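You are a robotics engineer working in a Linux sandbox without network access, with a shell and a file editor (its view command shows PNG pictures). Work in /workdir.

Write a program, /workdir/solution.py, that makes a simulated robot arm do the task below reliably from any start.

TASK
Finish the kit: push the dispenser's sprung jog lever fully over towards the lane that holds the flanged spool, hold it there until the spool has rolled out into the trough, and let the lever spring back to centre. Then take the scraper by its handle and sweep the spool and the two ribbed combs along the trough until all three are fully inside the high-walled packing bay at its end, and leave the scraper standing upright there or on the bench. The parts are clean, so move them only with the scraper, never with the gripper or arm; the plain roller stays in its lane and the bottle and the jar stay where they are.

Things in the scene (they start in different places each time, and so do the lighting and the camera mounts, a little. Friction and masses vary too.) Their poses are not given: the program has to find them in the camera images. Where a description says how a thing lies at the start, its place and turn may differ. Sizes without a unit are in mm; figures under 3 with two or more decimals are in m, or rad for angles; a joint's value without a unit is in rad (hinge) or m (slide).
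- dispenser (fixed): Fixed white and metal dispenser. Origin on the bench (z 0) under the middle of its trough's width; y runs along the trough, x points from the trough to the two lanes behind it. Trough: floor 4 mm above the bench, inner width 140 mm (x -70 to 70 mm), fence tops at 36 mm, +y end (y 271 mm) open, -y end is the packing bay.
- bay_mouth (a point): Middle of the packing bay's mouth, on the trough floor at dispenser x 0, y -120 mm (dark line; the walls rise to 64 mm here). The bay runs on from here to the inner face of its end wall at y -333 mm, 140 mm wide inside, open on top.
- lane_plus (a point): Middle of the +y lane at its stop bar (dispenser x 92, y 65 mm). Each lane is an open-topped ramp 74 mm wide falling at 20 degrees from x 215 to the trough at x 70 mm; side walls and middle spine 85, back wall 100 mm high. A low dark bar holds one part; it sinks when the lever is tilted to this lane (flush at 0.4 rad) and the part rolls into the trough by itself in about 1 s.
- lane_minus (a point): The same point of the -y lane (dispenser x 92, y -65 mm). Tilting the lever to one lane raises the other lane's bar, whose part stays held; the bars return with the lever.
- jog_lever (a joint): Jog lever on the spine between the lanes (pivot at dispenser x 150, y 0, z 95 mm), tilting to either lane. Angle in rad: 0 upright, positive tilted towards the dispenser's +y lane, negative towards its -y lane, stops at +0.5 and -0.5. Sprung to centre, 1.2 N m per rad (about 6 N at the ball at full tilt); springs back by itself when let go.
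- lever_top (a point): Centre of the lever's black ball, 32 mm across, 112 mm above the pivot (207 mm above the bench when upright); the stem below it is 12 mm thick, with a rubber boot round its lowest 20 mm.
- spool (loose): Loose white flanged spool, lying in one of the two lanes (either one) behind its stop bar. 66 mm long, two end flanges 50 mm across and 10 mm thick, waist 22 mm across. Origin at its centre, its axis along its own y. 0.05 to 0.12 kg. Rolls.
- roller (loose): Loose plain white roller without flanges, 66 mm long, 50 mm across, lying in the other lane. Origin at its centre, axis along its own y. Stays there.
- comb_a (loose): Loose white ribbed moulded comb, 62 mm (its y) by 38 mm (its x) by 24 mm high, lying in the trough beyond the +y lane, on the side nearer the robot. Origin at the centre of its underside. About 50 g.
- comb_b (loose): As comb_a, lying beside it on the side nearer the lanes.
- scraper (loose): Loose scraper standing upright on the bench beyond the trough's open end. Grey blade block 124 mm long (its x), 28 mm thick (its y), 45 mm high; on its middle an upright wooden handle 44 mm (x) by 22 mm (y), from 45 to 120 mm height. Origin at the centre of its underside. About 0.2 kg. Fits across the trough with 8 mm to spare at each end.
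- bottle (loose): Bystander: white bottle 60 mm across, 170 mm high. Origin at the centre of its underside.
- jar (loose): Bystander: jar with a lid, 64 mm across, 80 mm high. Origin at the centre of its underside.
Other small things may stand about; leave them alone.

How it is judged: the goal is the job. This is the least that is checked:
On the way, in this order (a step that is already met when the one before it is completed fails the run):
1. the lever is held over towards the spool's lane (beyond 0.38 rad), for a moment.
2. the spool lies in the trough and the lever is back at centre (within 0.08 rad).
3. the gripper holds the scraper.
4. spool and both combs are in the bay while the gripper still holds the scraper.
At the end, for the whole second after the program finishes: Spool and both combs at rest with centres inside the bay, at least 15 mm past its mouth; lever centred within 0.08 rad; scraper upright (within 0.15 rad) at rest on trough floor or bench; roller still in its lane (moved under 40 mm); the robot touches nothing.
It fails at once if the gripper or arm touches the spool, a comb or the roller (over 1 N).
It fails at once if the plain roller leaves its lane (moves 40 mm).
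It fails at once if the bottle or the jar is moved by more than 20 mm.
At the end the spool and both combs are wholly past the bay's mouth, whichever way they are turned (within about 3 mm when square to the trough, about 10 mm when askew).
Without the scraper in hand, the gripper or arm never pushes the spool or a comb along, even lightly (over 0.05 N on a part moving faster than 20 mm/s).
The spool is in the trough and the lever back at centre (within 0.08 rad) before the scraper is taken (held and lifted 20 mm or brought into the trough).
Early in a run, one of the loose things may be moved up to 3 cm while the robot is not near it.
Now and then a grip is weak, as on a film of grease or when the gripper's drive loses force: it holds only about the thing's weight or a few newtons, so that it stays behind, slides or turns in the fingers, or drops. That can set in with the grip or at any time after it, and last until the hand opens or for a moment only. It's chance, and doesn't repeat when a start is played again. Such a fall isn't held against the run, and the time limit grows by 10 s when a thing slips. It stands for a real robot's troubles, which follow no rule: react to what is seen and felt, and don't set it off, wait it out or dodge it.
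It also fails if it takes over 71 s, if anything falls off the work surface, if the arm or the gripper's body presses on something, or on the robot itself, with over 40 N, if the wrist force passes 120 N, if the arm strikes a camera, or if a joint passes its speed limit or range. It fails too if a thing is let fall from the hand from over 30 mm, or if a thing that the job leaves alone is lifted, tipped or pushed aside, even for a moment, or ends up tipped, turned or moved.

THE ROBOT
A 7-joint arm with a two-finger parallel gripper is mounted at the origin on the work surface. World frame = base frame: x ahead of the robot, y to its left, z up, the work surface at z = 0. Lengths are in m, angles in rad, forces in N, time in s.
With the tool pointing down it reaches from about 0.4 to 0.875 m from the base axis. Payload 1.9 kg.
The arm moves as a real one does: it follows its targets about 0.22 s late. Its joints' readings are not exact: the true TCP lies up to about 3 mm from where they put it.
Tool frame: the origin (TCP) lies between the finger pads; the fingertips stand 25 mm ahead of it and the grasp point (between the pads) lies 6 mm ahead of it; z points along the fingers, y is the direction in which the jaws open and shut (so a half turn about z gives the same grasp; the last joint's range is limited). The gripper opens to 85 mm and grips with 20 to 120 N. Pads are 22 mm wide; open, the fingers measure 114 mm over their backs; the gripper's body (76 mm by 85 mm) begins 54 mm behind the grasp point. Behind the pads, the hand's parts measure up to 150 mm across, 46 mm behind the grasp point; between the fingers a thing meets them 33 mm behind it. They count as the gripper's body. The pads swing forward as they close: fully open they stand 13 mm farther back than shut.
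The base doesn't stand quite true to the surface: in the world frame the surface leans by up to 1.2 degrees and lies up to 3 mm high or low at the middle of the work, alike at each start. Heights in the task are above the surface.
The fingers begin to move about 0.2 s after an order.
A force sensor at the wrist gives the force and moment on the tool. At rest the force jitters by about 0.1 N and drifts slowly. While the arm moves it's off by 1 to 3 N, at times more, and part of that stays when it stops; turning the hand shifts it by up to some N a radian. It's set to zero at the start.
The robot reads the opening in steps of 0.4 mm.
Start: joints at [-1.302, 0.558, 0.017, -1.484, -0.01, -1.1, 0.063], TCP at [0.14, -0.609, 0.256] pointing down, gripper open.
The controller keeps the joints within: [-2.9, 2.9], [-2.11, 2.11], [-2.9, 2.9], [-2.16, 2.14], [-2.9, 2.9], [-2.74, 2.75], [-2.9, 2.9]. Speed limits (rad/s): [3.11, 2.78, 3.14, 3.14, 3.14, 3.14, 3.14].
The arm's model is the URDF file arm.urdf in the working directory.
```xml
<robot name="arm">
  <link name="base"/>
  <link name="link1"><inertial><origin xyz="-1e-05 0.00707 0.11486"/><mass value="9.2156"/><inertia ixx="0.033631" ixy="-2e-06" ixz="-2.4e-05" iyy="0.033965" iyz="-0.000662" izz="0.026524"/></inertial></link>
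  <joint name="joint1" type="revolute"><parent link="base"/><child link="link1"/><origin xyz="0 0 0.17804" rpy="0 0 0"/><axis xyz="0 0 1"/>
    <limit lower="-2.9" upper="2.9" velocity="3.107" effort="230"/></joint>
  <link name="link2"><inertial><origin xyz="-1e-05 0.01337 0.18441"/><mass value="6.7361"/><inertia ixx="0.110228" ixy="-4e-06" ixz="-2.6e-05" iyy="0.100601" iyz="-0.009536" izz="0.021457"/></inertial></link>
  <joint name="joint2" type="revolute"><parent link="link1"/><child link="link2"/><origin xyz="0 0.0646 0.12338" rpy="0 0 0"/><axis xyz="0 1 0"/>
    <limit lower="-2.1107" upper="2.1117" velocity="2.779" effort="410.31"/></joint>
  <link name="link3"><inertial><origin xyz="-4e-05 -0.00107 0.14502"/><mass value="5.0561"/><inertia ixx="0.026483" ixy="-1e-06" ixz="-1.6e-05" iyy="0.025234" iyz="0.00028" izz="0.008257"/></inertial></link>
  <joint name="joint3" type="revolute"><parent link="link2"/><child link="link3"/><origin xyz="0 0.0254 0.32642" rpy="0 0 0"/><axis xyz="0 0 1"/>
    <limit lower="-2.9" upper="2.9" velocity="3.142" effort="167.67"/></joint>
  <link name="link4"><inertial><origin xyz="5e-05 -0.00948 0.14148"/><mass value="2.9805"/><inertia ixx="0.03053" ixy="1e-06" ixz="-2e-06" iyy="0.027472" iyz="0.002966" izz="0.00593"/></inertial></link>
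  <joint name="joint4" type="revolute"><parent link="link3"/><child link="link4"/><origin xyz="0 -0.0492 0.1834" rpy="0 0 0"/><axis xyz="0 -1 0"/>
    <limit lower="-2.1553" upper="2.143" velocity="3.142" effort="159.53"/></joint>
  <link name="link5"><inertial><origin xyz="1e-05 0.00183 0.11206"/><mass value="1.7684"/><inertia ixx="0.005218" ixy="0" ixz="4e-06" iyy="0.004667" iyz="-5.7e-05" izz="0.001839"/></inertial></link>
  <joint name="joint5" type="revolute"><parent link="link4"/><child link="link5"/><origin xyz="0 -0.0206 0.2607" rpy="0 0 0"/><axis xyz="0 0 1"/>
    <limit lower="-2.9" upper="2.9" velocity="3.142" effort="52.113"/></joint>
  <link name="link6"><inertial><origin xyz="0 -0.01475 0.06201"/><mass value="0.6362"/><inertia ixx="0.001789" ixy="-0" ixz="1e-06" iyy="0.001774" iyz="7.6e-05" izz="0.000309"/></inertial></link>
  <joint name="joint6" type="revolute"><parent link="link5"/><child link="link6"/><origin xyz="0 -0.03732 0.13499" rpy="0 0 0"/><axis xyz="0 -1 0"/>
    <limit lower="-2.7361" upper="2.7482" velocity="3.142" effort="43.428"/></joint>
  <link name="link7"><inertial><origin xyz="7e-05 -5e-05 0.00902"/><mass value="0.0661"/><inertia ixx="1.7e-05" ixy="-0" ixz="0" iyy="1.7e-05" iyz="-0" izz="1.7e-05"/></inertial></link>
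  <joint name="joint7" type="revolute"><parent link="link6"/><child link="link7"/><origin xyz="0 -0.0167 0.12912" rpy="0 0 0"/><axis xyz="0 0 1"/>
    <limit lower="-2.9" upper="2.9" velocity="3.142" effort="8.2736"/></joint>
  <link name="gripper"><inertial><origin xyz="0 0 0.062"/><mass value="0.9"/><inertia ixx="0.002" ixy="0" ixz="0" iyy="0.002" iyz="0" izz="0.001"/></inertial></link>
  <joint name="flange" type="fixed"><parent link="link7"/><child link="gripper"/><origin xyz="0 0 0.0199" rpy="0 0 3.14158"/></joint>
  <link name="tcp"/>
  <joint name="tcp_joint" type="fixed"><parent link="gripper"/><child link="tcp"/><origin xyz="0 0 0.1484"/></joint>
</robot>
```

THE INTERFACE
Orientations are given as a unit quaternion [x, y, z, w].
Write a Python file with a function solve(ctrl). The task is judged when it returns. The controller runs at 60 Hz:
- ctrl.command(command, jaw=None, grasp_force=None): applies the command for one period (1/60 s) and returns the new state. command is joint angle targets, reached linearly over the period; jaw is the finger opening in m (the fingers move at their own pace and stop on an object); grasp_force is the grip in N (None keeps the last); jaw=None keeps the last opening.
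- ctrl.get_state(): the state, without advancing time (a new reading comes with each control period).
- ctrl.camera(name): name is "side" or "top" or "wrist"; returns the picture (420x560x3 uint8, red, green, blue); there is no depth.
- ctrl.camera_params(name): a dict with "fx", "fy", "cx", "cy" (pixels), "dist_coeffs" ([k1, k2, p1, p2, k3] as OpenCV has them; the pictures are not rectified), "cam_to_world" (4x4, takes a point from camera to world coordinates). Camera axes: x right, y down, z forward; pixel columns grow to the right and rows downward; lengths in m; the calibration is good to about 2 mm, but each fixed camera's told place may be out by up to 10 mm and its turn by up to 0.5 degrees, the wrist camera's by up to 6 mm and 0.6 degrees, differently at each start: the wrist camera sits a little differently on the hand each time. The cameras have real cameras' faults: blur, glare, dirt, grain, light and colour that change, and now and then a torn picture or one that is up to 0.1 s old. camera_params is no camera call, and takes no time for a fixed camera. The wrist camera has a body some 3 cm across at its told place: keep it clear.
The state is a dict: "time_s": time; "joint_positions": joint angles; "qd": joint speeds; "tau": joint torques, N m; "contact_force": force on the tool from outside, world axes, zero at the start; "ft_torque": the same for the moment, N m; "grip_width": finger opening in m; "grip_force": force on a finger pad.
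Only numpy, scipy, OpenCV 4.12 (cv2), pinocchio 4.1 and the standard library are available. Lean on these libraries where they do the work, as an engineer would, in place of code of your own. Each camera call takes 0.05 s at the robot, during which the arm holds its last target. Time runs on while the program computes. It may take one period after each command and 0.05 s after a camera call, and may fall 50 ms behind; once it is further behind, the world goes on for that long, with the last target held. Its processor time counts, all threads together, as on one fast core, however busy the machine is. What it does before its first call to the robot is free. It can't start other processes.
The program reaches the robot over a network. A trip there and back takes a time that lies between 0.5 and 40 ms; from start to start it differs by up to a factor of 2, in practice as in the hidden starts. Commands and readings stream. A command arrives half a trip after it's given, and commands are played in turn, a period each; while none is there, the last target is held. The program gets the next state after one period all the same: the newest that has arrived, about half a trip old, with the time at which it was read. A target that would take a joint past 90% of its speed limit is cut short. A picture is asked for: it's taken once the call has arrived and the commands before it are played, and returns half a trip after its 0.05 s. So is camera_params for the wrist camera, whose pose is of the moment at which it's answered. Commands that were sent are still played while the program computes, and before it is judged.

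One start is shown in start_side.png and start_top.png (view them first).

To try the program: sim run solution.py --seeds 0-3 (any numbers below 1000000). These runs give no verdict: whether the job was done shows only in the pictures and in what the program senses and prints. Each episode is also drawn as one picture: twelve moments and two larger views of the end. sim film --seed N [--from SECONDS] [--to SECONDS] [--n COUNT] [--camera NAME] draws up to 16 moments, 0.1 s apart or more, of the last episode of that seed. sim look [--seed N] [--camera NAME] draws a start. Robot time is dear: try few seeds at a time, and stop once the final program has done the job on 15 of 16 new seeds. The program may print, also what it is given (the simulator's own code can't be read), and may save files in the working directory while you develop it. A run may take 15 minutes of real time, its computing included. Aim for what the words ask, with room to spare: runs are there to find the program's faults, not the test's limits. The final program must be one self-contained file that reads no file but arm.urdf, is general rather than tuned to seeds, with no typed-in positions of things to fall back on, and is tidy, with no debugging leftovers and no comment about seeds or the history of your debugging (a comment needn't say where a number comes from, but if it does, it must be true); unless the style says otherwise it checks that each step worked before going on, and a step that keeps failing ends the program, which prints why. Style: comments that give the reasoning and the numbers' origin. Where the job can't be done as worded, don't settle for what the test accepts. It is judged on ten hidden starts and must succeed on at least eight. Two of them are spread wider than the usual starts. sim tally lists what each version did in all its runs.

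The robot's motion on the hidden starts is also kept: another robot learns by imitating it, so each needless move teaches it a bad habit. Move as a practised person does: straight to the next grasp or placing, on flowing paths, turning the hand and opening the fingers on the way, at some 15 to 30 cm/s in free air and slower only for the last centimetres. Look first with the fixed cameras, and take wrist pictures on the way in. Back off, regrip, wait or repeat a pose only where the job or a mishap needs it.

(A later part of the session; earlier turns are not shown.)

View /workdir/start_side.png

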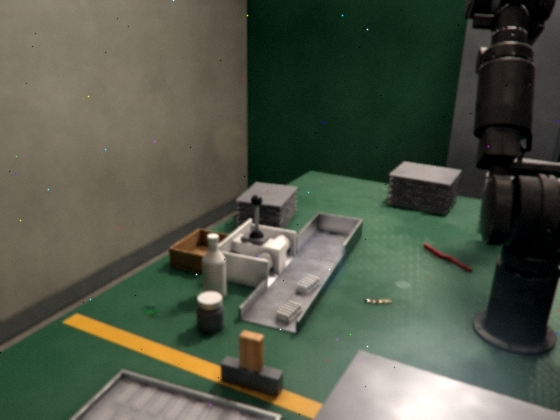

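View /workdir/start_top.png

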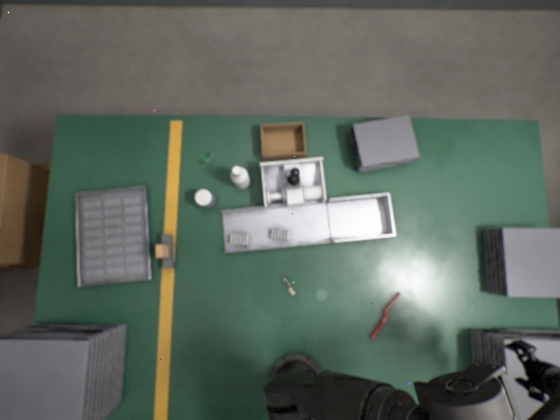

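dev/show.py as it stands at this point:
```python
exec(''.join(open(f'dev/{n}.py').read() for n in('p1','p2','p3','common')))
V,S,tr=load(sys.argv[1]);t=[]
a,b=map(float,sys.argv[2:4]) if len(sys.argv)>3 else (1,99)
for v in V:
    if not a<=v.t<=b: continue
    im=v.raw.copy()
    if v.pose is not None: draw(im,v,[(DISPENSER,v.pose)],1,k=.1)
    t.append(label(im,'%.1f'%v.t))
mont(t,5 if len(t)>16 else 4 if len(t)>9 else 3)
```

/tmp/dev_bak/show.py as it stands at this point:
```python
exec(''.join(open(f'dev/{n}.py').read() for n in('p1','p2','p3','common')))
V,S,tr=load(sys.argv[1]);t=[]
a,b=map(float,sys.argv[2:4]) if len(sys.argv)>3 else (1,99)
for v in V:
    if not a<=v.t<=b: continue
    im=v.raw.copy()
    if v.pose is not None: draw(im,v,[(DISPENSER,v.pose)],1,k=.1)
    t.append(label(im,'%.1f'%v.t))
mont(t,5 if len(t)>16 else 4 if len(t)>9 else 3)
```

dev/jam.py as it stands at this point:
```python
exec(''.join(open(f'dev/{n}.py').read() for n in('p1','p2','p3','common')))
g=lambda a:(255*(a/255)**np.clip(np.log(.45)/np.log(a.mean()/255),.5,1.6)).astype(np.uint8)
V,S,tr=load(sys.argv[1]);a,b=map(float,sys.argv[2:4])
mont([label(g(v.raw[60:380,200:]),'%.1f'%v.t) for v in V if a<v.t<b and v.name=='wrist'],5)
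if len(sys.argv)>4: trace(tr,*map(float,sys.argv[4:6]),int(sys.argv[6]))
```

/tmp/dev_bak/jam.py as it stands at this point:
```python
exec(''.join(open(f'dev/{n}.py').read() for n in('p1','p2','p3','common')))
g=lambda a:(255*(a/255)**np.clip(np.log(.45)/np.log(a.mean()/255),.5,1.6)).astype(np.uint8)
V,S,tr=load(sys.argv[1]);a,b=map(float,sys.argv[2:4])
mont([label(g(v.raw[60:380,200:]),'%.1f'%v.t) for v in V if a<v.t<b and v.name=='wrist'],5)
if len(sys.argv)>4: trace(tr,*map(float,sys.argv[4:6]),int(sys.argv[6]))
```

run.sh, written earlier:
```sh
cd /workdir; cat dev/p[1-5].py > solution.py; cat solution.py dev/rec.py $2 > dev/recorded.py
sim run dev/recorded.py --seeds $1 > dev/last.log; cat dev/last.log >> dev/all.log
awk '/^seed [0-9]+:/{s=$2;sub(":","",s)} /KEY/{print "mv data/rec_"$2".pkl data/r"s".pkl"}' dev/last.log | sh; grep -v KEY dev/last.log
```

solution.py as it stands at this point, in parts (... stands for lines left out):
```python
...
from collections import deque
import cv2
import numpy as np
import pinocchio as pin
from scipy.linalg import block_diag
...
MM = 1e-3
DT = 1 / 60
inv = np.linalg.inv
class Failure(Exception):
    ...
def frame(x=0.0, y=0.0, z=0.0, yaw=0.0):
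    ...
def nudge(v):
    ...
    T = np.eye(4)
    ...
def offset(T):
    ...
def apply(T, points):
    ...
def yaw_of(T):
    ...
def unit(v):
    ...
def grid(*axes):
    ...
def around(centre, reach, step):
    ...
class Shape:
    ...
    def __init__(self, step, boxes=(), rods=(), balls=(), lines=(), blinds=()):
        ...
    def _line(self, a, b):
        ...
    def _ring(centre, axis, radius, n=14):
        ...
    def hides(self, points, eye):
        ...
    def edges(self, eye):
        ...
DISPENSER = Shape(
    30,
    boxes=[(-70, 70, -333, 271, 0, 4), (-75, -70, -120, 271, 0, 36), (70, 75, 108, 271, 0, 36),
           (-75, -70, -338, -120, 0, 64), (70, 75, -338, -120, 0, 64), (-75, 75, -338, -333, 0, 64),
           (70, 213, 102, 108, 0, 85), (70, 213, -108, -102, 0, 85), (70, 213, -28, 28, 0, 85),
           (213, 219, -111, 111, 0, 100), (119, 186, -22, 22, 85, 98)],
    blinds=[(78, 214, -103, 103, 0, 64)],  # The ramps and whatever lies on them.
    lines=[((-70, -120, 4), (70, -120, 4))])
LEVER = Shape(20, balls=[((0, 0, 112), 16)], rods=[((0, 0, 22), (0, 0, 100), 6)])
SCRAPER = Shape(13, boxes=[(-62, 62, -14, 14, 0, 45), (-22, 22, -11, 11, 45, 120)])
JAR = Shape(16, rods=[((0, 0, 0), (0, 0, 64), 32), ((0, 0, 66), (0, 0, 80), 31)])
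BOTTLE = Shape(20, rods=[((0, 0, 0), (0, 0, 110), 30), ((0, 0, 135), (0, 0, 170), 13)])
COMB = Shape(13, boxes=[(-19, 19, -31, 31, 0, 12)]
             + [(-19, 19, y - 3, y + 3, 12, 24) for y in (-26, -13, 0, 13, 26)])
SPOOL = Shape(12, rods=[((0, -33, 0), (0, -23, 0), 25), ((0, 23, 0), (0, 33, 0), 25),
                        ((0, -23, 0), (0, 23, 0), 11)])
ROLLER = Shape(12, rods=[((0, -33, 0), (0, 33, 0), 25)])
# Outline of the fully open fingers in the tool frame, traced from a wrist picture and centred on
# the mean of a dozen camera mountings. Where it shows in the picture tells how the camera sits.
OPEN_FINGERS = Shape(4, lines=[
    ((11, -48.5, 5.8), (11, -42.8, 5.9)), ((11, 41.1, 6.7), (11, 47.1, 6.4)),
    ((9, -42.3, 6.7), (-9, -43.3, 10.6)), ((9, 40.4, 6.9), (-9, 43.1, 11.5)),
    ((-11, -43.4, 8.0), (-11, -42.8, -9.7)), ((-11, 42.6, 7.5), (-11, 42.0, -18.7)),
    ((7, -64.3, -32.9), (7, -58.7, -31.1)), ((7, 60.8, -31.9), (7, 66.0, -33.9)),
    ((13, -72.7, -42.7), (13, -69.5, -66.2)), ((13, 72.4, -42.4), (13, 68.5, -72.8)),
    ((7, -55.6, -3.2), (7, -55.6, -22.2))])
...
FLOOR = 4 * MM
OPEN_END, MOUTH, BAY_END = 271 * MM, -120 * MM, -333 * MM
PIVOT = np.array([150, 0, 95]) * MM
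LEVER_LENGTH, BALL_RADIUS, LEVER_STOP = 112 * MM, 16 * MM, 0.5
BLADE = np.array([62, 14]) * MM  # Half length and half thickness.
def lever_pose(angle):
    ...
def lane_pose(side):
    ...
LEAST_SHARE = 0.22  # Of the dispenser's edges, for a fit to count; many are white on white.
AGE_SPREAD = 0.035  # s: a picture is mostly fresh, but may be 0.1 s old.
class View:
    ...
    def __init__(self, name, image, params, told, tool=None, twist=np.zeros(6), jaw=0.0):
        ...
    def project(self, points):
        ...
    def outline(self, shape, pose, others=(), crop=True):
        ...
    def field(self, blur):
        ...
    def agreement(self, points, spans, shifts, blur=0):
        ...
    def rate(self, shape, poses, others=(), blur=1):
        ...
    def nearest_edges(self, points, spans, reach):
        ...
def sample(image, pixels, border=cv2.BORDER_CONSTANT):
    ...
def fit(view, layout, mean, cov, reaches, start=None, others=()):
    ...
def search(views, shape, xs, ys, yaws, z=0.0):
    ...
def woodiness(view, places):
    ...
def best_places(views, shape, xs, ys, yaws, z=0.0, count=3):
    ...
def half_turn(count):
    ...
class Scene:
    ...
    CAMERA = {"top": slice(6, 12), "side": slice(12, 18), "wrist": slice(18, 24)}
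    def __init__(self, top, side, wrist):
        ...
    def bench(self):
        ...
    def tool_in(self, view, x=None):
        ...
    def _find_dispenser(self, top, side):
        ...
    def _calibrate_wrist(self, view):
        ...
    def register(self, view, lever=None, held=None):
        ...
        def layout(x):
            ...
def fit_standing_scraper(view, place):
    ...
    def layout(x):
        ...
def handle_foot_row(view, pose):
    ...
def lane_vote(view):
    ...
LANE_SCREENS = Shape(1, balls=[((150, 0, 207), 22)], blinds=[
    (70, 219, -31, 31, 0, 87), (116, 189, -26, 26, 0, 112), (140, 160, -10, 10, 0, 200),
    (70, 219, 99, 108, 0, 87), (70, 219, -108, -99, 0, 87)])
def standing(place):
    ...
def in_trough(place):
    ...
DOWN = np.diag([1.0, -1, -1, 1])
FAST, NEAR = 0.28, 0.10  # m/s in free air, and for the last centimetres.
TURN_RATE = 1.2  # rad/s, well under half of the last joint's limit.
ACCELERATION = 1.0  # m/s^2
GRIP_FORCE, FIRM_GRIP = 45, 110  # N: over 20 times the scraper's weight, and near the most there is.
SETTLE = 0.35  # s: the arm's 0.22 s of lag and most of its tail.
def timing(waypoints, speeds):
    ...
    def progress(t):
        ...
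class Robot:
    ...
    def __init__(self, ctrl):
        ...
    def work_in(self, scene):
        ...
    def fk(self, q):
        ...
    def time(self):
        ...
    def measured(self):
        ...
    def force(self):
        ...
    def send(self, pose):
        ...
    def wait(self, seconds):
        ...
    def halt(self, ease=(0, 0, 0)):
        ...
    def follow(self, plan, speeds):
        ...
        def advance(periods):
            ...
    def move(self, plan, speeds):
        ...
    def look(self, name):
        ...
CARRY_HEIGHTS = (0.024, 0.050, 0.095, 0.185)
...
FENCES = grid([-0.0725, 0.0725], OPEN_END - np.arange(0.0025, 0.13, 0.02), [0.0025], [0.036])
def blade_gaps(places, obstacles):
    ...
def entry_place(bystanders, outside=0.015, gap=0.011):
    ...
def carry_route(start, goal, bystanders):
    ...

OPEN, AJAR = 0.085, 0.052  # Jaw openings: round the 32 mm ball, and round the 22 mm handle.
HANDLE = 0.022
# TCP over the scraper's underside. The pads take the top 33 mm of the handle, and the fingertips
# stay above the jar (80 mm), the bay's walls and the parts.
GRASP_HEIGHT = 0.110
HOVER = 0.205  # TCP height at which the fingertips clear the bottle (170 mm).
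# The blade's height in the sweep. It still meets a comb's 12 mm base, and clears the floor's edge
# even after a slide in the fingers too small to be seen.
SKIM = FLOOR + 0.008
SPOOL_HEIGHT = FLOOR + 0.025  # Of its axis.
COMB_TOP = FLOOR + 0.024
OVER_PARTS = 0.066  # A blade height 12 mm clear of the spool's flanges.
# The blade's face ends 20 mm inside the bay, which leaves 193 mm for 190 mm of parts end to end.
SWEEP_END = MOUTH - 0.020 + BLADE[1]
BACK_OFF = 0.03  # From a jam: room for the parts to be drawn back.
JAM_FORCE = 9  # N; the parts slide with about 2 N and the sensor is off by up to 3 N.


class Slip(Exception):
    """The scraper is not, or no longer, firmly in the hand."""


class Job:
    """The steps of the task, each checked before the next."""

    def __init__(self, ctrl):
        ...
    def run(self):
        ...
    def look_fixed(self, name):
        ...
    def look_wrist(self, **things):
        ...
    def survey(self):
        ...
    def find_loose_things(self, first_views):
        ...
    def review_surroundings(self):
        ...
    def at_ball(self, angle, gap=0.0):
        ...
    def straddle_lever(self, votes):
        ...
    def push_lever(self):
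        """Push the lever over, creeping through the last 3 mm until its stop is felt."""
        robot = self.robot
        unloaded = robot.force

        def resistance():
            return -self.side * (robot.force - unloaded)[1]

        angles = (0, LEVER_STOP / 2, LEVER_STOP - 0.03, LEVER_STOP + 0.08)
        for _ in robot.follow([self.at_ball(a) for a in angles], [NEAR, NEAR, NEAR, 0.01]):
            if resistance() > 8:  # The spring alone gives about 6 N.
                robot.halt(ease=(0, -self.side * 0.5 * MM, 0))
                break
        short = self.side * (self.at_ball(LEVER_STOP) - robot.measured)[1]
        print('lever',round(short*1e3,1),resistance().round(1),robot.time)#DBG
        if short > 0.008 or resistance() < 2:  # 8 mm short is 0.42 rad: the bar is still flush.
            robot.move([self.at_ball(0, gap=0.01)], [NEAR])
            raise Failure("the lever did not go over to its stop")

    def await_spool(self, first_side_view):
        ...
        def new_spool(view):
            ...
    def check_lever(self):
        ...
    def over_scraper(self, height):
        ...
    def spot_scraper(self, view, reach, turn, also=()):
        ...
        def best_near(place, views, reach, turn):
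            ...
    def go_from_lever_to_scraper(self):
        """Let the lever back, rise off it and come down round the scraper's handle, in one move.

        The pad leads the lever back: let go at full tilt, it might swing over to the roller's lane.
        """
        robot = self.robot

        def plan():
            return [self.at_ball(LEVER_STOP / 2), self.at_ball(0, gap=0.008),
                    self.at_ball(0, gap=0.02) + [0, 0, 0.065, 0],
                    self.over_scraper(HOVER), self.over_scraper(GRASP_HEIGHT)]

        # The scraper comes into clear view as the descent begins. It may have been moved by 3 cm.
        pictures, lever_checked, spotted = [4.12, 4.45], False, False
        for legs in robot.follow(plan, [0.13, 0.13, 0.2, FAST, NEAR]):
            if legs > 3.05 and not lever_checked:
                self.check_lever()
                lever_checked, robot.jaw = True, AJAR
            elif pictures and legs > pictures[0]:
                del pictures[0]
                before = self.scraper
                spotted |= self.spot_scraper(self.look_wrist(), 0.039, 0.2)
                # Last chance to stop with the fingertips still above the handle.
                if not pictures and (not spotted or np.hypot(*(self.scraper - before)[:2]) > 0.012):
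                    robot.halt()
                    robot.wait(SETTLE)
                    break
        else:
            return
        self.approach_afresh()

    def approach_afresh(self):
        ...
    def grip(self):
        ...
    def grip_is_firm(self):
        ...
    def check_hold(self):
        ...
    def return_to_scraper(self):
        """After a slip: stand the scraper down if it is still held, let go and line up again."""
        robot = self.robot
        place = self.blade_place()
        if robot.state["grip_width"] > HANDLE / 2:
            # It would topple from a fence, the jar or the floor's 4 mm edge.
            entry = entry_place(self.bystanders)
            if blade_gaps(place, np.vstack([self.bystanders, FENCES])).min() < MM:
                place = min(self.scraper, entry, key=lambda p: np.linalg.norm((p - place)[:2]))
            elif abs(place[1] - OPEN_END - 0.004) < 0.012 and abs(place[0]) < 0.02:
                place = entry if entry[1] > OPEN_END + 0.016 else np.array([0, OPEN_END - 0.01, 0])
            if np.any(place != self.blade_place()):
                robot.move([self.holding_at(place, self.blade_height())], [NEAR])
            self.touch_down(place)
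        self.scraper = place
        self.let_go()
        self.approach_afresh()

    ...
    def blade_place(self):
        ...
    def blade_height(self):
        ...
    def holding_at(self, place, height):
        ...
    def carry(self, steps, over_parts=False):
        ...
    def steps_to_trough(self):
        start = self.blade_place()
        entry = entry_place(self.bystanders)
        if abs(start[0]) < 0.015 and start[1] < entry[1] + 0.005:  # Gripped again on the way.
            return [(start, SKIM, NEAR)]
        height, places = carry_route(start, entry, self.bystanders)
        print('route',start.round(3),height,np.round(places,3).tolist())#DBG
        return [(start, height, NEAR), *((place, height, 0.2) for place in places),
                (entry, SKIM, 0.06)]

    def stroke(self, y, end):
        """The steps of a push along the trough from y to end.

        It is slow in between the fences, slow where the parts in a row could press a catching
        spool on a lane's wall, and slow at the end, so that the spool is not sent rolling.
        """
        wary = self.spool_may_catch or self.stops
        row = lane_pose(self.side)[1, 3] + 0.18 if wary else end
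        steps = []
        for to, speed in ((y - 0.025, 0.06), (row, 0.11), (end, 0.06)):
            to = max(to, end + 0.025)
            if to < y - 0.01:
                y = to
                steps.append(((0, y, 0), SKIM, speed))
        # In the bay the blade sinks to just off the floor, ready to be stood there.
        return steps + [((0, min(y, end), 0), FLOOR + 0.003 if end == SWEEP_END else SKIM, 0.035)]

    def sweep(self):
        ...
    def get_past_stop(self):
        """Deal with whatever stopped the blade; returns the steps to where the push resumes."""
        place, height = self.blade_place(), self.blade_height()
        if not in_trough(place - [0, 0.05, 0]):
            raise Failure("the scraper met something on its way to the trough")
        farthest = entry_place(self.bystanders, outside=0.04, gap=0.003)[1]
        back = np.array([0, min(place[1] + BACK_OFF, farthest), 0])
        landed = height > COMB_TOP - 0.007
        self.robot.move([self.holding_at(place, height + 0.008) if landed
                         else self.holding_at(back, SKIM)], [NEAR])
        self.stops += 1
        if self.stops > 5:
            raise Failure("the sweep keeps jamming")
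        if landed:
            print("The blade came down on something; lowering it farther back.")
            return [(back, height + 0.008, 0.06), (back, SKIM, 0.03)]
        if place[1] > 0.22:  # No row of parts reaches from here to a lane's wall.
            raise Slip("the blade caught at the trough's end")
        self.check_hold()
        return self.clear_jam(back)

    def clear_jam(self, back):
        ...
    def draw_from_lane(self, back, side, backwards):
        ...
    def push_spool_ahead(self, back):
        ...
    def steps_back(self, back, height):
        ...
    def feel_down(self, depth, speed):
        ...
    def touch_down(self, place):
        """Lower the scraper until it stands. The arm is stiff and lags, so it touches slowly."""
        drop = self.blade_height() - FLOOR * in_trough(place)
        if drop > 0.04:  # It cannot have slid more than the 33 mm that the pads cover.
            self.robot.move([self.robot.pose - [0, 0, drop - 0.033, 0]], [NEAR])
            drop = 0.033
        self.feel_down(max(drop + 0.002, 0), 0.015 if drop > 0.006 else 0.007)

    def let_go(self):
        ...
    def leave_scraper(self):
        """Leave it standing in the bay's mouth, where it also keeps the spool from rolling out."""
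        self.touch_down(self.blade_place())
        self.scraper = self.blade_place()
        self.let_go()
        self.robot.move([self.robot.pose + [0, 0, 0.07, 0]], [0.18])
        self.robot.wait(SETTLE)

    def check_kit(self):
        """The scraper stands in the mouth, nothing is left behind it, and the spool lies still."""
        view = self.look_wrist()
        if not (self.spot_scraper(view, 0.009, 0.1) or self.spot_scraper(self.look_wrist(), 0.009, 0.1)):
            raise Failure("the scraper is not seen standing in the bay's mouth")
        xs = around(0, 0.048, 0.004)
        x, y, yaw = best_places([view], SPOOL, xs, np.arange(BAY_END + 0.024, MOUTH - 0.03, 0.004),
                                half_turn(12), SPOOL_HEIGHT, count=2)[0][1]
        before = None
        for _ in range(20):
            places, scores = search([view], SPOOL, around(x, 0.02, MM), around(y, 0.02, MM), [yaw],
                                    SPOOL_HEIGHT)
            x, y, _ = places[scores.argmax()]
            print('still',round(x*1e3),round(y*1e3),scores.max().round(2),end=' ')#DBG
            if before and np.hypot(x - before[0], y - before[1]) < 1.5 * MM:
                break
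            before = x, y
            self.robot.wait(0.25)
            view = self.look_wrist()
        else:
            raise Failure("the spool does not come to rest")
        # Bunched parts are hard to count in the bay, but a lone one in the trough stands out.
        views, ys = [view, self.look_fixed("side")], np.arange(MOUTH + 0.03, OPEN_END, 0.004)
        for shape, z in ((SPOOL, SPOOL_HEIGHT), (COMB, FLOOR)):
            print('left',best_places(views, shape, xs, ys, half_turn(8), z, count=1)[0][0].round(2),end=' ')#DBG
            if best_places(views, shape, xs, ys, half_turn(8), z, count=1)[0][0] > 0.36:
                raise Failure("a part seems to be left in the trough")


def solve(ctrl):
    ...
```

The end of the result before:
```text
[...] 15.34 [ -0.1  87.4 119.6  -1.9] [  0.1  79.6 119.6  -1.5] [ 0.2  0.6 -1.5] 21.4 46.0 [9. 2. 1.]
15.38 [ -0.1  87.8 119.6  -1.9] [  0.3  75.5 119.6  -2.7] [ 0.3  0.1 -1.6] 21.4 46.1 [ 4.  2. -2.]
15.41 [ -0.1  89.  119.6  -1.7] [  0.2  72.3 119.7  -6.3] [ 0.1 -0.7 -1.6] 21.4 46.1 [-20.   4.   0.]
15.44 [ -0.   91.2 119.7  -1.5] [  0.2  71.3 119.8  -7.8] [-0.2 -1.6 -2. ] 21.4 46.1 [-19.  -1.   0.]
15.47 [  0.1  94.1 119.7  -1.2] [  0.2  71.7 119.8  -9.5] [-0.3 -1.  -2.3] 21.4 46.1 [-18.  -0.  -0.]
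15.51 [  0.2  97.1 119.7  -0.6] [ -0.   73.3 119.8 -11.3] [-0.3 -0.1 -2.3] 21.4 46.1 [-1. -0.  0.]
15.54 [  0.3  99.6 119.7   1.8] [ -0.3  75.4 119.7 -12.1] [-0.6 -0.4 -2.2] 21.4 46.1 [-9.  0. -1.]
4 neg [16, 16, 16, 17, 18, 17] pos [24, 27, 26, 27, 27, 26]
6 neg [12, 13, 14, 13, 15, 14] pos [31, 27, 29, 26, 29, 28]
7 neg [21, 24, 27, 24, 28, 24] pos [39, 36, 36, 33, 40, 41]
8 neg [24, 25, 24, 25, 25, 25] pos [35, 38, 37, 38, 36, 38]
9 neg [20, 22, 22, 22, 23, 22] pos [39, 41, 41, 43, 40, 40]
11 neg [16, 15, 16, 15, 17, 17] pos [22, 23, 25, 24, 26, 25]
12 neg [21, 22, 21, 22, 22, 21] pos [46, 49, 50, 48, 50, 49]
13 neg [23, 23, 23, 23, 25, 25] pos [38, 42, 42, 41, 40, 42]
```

```bash
cd /workdir; export OMP_NUM_THREADS=1; python - <<'E'
exec(open('dev/ed.py').read())
sub('p2','''(-19, 19, -31, 31, 0, 12)]
             + [(-19, 19, y - 3, y + 3, 12, 24) for y in (-26, -13, 0, 13, 26)])''','''(-19, 19, -31, 31, 0, 10)]
             + [(-17, 17, y - 2.5, y + 2.5, 10, 24) for y in np.linspace(-26, 26, 6)])''')
sub('p5','''# The blade's height in the sweep. It still meets a comb's 12 mm base, and clears the floor's edge
# even after a slide in the fingers too small to be seen.
SKIM = FLOOR + 0.008
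''','''# The blade sweeps off the floor, but below the top of a comb's base (10 mm), whose lip it would
# ride on. It enters higher, since the arm strays by some mm as it rounds into the trough.
SKIM, ENTRY_HEIGHT = FLOOR + 0.0045, FLOOR + 0.009
''','''        height, places = carry_route(start, entry, self.bystanders)
''','''        height, places = carry_route(start, entry, self.bystanders)
''','return [(start, SKIM, NEAR)]','return [(start, sweep_height(start[1]), NEAR)]','(entry, SKIM, 0.06)]','(entry, sweep_height(entry[1]), 0.06)]',
'''class Slip(Exception):''','''def sweep_height(y):
    return ENTRY_HEIGHT if y >= OPEN_END else SKIM


class Slip(Exception):''',
'''        for to, speed in ((y - 0.025, 0.06), (row, 0.11), (end, 0.06)):''','''        for to, speed in ((OPEN_END, 0.06), (OPEN_END - 0.02, 0.1), (row, 0.11), (end, 0.06)):''',
'steps.append(((0, y, 0), SKIM, speed))','steps.append(((0, y, 0), sweep_height(y), speed))',
'(back, SKIM, 0.03)]','(back, sweep_height(back[1]), 0.03)]',
'''        place, height = self.blade_place(), self.blade_height()
        if not in_trough(place - [0, 0.05, 0]):
            raise Failure("the scraper met something on its way to the trough")
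''','''        robot = self.robot
        place, height = self.blade_place(), self.blade_height()
        if not in_trough(place - [0, 0.05, 0]):
            raise Slip("it dragged on the way to the trough")
        robot.wait(0.05)
        load = robot.force - self.unloaded
        landed = height > COMB_TOP - 0.007
        if np.linalg.norm(load) < JAM_FORCE / 2 and not landed:  # A part knocked and came free.
            return [((0, place[1] - 0.005, 0), sweep_height(place[1]), NEAR)]
''','''        landed = height > COMB_TOP - 0.007
        self.robot.move([self.holding_at(place, height + 0.008) if landed
                         else self.holding_at(back, SKIM)], [NEAR])
''','''        robot.move([self.holding_at(place, height + 0.008) if landed
                    else self.holding_at(back, height)], [NEAR])
''','''        if place[1] > 0.22:  # No row of parts reaches from here to a lane's wall.
            raise Slip("the blade caught at the trough's end")
''','''        # A jam pushes back rather than up, and needs a row of parts that reaches a lane's wall.
        if load[2] > 1.5 * load[1] or place[1] > 0.22:
            raise Slip("the blade has grounded")
''','''        self.let_go()
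        self.approach_afresh()''','''        self.let_go()
        robot.wait(0.25)  # It may rock on its foot.
        self.approach_afresh()''','max(drop + 0.002, 0)','max(drop + 0.003, 0)')
E
cat dev/p[1-5].py > solution.py; timeout 600 python - <<'E'
exec(open('solution.py').read()); exec(open('dev/common.py').read())
xs=around(0,.048,.004); ys=np.arange(MOUTH+.03,OPEN_END,.004)
for sd in (4,6,7,8,9,10,11,12,13):
    V,S,tr=load(sd); W=[v for v in V if v.name=='wrist' and v.pose is not None]; sv=[v for v in V if v.name=='side']
    w=W[-1]; w.screens=[(w.hand,S.tool_in(w))]
    p=min(W,key=lambda v:abs(inv(v.pose)[1,3]-.28)+abs(inv(v.pose)[2,3]-.2))
    print(sd,'neg',int(100*best_places([w],COMB,xs,ys,half_turn(8),FLOOR,1)[0][0]),'pos',[int(100*a) for a,_ in best_places([p],COMB,xs,ys[ys>.1],half_turn(8),FLOOR,2)],end=' bay ')
    w.screens+=[(SCRAPER,w.pose@standing((0,SWEEP_END,0)))]
    print([(int(100*a),(b*1e3).astype(int).tolist()) for a,b in best_places([w],COMB,xs,np.arange(BAY_END+.019,MOUTH-.03,.004),half_turn(12),FLOOR,4)])
E
```

```text
4 neg 27 pos [45, 32] bay [(46, [19, -181, 0]), (38, [-35, -181, 0]), (30, [17, -229, 0]), (12, [51, -154, -1221])]
6 neg 21 pos [39, 28] bay [(40, [49, -185, 0]), (33, [-39, -184, -87]), (18, [47, -221, -174]), (15, [4, -226, 785])]
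7 neg 26 pos [49, 41] bay [(50, [20, -158, -1658]), (44, [-51, -189, 0]), (38, [49, -292, 0]), (24, [17, -200, -1570])]
8 neg 19 pos [48, 35] bay [(52, [2, -169, 0]), (47, [-48, -169, 0]), (28, [3, -205, -174]), (28, [51, -317, 0])]
9 neg 28 pos [29, 28] bay [(45, [-52, -230, 0]), (34, [-52, -188, 87]), (23, [-44, -271, 174]), (21, [44, -157, -1308])]
10 neg 25 pos [55, 32] bay [(40, [-45, -188, 0]), (39, [13, -190, 0]), (20, [8, -239, -174]), (13, [49, -302, 0])]
11 neg 22 pos [41, 33] bay [(48, [12, -169, 0]), (27, [49, -310, 87]), (26, [-48, -168, -1570]), (21, [49, -239, 87])]
12 neg 22 pos [71, 63] bay [(55, [32, -169, -87]), (44, [-35, -190, 0]), (28, [49, -315, 0]), (26, [-28, -232, -1396])]
13 neg 31 pos [48, 43] bay [(48, [34, -181, 0]), (39, [-36, -149, 0]), (35, [-36, -191, 0]), (23, [29, -217, -174])]
```

```bash
cd /workdir; export OMP_NUM_THREADS=1; python - <<'E'
exec(open('dev/ed.py').read())
sub('p5','"it dragged on the way to the trough"','"it was held back on the way to the trough"',
'for shape, z in ((SPOOL, SPOOL_HEIGHT), (COMB, FLOOR)):','for shape, z, most in ((SPOOL, SPOOL_HEIGHT, 0.36), (COMB, FLOOR, 0.32)):','[0][0] > 0.36:','[0][0] > most:')
E
echo 4.0 > dev/delay.txt; sh dev/run.sh 14 dev/hook_slip.py; echo 0.75 > dev/delay.txt; sh dev/run.sh 7 dev/hook_slip.py; grep -v '#DBG' solution.py | awk 'length>100{print NR": "$0}'
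```

```text
seed 14: ran (25.94 s, 1.27 s of it while the program computed)
  peaks (forces smoothed over 0.04 s; joint_speed as a share of its limit): {'wrist_N': 17.1, 'joint_speed': 0.47}
  printed:
    votes [0.46 0.57 0.42 1.75 1.79]
    lever 7.6 8.5 5.525
    loose [(0.69, [166.0, 356.0, -1396.0]), (0.57, [214.0, 446.0, 0.0]), (0.4, [234.0, 244.0, 0.0])]
    spool 0.34 [-0.015  0.05  -0.25 ] centre -0.02 0.36
    spot 0.81 0.62 [-4.  2. 63.] spot 0.97 0.62 [-2.  0.  6.] by [-4.  5.] by [2. 2.] spool 0.37 [-0.015  0.05  -0.25 ] 
    held -0.4 [  -1.4    0.  -110.8] 212.0 211.8 9.9667
    route [ 0.16   0.36  -1.328] 0.024 [[0.08, 0.35, -0.664], [0.0, 0.3, 0.0]]
    0 0 -1 -1 -1 -1 HOOK slip 13.9833
    -2 JAM 14.3833 [-0.3  3.6  9.3] [-0.001  0.066 -0.008]
    Taking the scraper again: the blade has grounded.
    down [0.0003 0.0919 0.0083] [-1.5 -2.2  7.3] 15.4333
    spot 0.84 0.67 [-3. 14. 17.] 
    held -0.1 [  -0.6    1.  -110.3] 212.0 210.9 17.0833
    -1 0 0 0 0 0 0 down [-1.00e-04 -1.26e-01  4.10e-03] [-3.5  1.2  9.9] 22.2583
    spot 0.89 0.62 [-0. -1. 23.] still 3 -235 0.66 still 3 -235 0.68 left 0.17 left 0.27 Done: the spool and both combs are in the bay.
    end at 24.6
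seed 14 drawn, picture: /workdir/pics/film_43_14.png
1 run
seed 7: ran (45.44 s, 1.25 s of it while the program computed)
  peaks (forces smoothed over 0.04 s; joint_speed as a share of its limit): {'wrist_N': 37.87, 'joint_speed': 0.17}
  printed:
    votes [-0.82 -1.2  -0.7  -1.34 -1.23]
    lever -1.2 11.1 6.2
    loose [(0.84, [-164.0, 400.0, 87.0]), (0.52, [182.0, 240.0, 0.0]), (0.74, [66.0, 368.0, 0.0])]
    spool 0.47 [ 0.024 -0.071  0.   ] centre -0.02 0.37
    spot 0.86 0.59 [ -2.   1. -20.] spot 0.98 0.82 [-2.  3.  5.] by [-5.  0.] by [-2. -2.] spool 0.45 [ 0.039 -0.074  0.75 ] 
    held -0.7 [  -1.2    0.  -110.9] 207.0 207.9 11.2917
    route [-0.169  0.404  0.073] 0.024 [[-0.064, 0.317, 0.036], [0.0, 0.3, 0.0]]
    0 HOOK slip 12.05
    -5 13 Taking the scraper again: it has moved in the fingers.
    down [-0.0425  0.312   0.0252] [ 0.4 -0.8  5.5] 12.75
    spot 0.84 0.57 [-21.  12.  82.] 
    held -0.1 [  -1.1    0.  -110.7] 207.0 207.8 15.2583
    route [-0.073  0.328  0.111] 0.024 [[-0.017, 0.305, 0.0], [0.0, 0.3, 0.0]]
    0 0 0 0 0 0 The spool has stopped in its lane's mouth; drawing it out.
    down [ 0.0455 -0.0692  0.0373] [-0.1  4.3 12.6] 23.6167
    0 0 0 0 JAM 29.8917 [-4.3 11.7 -1.2] [-0.003 -0.056  0.004]
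    -1 The sweep has jammed.
    down [ 0.0453 -0.0693  0.0264] [-1.8  1.  12.3] 35.1417
    -1 -1 -1 -1 down [ 0.0013 -0.1258  0.003 ] [-2.2  0.9  5.8] 41.8083
    spot 0.82 0.66 [ 1.  3. 32.] still 40 -208 0.55 still 40 -208 0.57 left 0.24 left 0.22 Done: the spool and both combs are in the bay.
    end at 44.1
seed 7 drawn, picture: /workdir/pics/film_44_7.png
1 run
293:         shift = steps[at[1]] + 0.25 * np.clip((right - left) / (2 * mid - left - right + 1e-6), -1, 1)
322:             moved, _ = view.project(points @ moves[:, :3, :3].transpose(0, 2, 1) + moves[:, None, :3, 3])
368:     pixels, seen = view.project(apply(view.pose, places[:, None] + grid([0], [0], [0.07, 0.09, 0.11])))
422:         x, y, yaw = best_places([top], DISPENSER, np.arange(0.34, 0.8, 0.012), around(0, 0.36, 0.015),
451:             return [(DISPENSER, pose)] + ([] if lever is None else [(LEVER, pose @ lever_pose(lever))])
503:     (end, foot, top), _ = view.project(apply(pose, np.array([[58, 0, 45], [22, 0, 45], [22, 0, 120]]) * MM))
532:         outline.append(view.rate(SPOOL, poses, screens).max() - view.rate(ROLLER, poses, screens).max())
559: GRIP_FORCE, FIRM_GRIP = 45, 110  # N: over 20 times the scraper's weight, and near the most there is.
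638:             J = pin.computeFrameJacobian(self.model, self.data, q, self.tcp, pin.LOCAL_WORLD_ALIGNED)
730:     """Where the sweep begins: outside the trough, or as far out as a gap to the bystanders allows."""
890:         """Hand pose with the inside of one open pad on the ball (or gap off it) at a lever angle."""
1057:         self.foot_row = np.clip(handle_foot_row(view, camera @ self.held), expected - 6, expected + 6)
1236:             for _ in robot.follow(lambda: [self.holding_at(p, height + lift) for p in places], [0.04] * 2):
1293:         if not (self.spot_scraper(view, 0.009, 0.1) or self.spot_scraper(self.look_wrist(), 0.009, 0.1)):
```

```bash
cd /workdir; export OMP_NUM_THREADS=1; timeout 100 python - <<'E'
exec(open('solution.py').read()); exec(open('dev/common.py').read())
V,S,tr=load(14); trace(tr,4.3,6.4,3)
E
grep -h '^    lever' dev/all.log | tr '\n' ';'; python dev/show.py 14 3 10; cp pics/a.png pics/b.png; python dev/jam.py 7 18 45
```

View /workdir/pics/b.png

View /workdir/pics/a.png

```text
4.31 [150.    0.  207.2   0. ] [153.2   1.1 232.8   0.8] [-0.2  0.3  0. ] 85.3 0.0 [ 0. -1.  1.]
4.36 [150.   0. 204.   0.] [152.2   1.3 227.6   0.8] [ 0.5  0.5 -1. ] 85.3 0.0 [-1.  1. -1.]
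4.41 [150.   0. 203.   0.] [151.7   1.3 222.9   1. ] [ 0.   1.3 -1.1] 85.3 0.0 [-1.  0.  0.]
4.46 [150.    0.1 203.    0. ] [151.5   1.3 218.3   1.3] [ 0.5  1.1 -1.1] 85.3 0.0 [-0.  0. -1.]
4.51 [150.    1.9 202.9   0. ] [151.2   1.3 213.8   1.8] [0.3 0.6 0.2] 85.3 0.0 [ 0. -1. -0.]
4.56 [150.    5.8 202.6   0. ] [150.8   1.3 210.2   2.2] [ 0.1  0.2 -0. ] 85.3 0.0 [-1.  0.  0.]
4.61 [150.   10.8 202.2   0. ] [150.5   1.3 207.5   2.3] [ 0.3  0.2 -0.2] 85.3 0.0 [-1. -0.  0.]
4.66 [150.   15.8 201.8   0. ] [150.3   1.3 205.7   2.2] [-0.1  0.1 -0.5] 85.3 0.0 [ 1. -2. -1.]
4.71 [150.   20.8 201.4   0. ] [150.    1.4 204.6   2. ] [ 0.1  0.1 -0.5] 85.3 0.0 [-1. -1. -1.]
4.76 [150.   25.8 201.2   0. ] [149.5   2.1 203.8  -1.5] [ 0.2 -0.3  0. ] 85.3 0.0 [-4.  0. -1.]
4.81 [150.   30.8 201.1   0. ] [149.3   4.5 202.8  -3.3] [-0.1  0.1  0.1] 85.3 0.0 [-4.  0.  1.]
4.86 [150.   35.8 201.2   0. ] [149.1   8.3 201.6  -3.7] [-0.4  0.2 -0.5] 85.3 0.0 [-3.  1. -1.]
4.91 [150.   40.8 201.3   0. ] [149.1  13.  200.5  -3.1] [-0.6  0.6 -0.2] 85.3 0.0 [-2. -1. -1.]
4.96 [150.   45.8 201.4   0. ] [149.1  18.2 199.3  -2.1] [-0.3  0.2 -0.6] 85.3 0.0 [-1.  0. -1.]
5.01 [150.   50.7 201.4   0. ] [149.1  23.6 198.6  -1. ] [-0.6 -0.2 -0.9] 85.3 0.0 [ 1. -1. -1.]
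5.06 [150.   55.7 201.    0. ] [149.2  29.  198.6  -0.3] [-0.6 -1.5 -0.4] 85.3 0.6 [-24.   8.  -3.]
5.11 [150.   60.6 200.1   0. ] [149.3  34.6 199.   -0.4] [ 0.2 -2.1  0.3] 85.3 0.9 [-31.  23.  -6.]
5.16 [150.   65.5 199.    0. ] [149.4  40.1 199.6  -0.5] [-0.4 -2.1 -0.3] 85.3 1.0 [-25.  19.  -6.]
5.21 [150.   70.4 197.9   0. ] [149.5  45.3 200.   -0.3] [-0.9 -2.5 -1.8] 85.3 1.3 [-34.  18.  -5.]
5.26 [150.   74.7 196.9   0. ] [149.7  50.4 200.1  -0.2] [-1.1 -3.3 -2.5] 85.3 1.6 [-41.  18.  -4.]
5.31 [150.   77.2 196.3   0. ] [149.7  55.3 199.7  -0.2] [-1.5 -4.  -4. ] 85.3 2.0 [-52.  20.  -5.]
5.36 [150.   78.  196.1   0. ] [149.7  60.2 199.1  -0.2] [-1.5 -4.6 -4.7] 85.3 2.4 [-62.  21.  -5.]
5.41 [150.   78.4 195.9   0. ] [149.6  64.8 198.2   0. ] [-1.2 -5.6 -5.3] 85.3 2.9 [-74.  22.  -5.]
5.46 [150.   78.9 195.7   0. ] [149.6  68.8 197.3   0.5] [-1.9 -6.5 -6.6] 85.3 3.4 [-83.  15.  -5.]
5.51 [149.7  72.6 196.6   0.4] [149.5  71.8 196.6   0.9] [-1.3 -7.  -8.5] 85.3 3.8 [-94.   6.  -1.]
6.08 [149.5  69.2 197.1   0.6] [149.4  74.5 196.    5.8] [-1.1 -6.2 -4.2] 85.3 2.4 [-87.  30.  -6.]
6.12 [149.6  67.6 197.6   0.6] [149.4  74.4 196.    5.8] [-1.6 -4.8  1.2] 85.3 2.4 [-88.  29.  -6.]
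6.17 [149.7  63.8 198.7   0.4] [149.4  74.4 196.    5.9] [-1.6 -4.8  1.3] 85.3 2.4 [-87.  31.  -7.]
6.22 [149.9  58.9 200.1   0.2] [149.4  74.3 196.    6.2] [-1.4 -4.6  1.4] 85.3 2.2 [-84.  31.  -7.]
6.28 [150.   53.4 201.1   0.1] [149.3  73.5 196.1   7.2] [-1.3 -3.4  2.6] 85.3 1.8 [-76.  12.  -3.]
6.33 [150.   47.3 201.4   0. ] [149.1  71.5 196.2   7.7] [-0.1 -2.7  3.1] 85.3 1.7 [-68. -23.   5.]
6.38 [150.   40.8 201.3   0. ] [148.6  68.3 196.5   7.1] [ 1.2 -2.6  2.6] 85.3 1.6 [-62. -45.  11.]
    lever -3.2 12.6 6.0917;    lever -6.3 3.2 10.2083;    lever -1.4 10.1 5.95;    lever -2.3 10.0 6.0417;    lever 2.0 8.4 8.9833;    lever -1.8 12.5 6.0667;    lever 1.5 8.2 6.25;    lever -0.8 12.4 5.875;    lever -1.8 11.4 5.775;    lever 0.2 10.0 6.1167;    lever 0.1 8.7 5.675;    lever 0.1 8.8 5.8333;    lever -2.6 12.0 6.25;    lever -1.0 10.0 6.2;    lever -0.3 8.4 5.9917;    lever -0.9 8.4 6.325;    lever -1.9 11.6 5.7083;    lever -2.0 10.8 6.3583;    lever 0.3 11.7 6.075;    lever -1.4 11.0 5.7333;    lever 0.0 12.3 5.425;    lever -1.4 11.3 5.7667;    lever -1.4 11.0 6.0167;    lever -1.5 10.0 5.5667;    lever -1.6 11.1 5.65;    lever -0.9 9.1 6.2;    lever 1.9 8.1 5.7083;    lever 7.6 8.5 5.525;    lever -1.2 11.1 6.2;
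```

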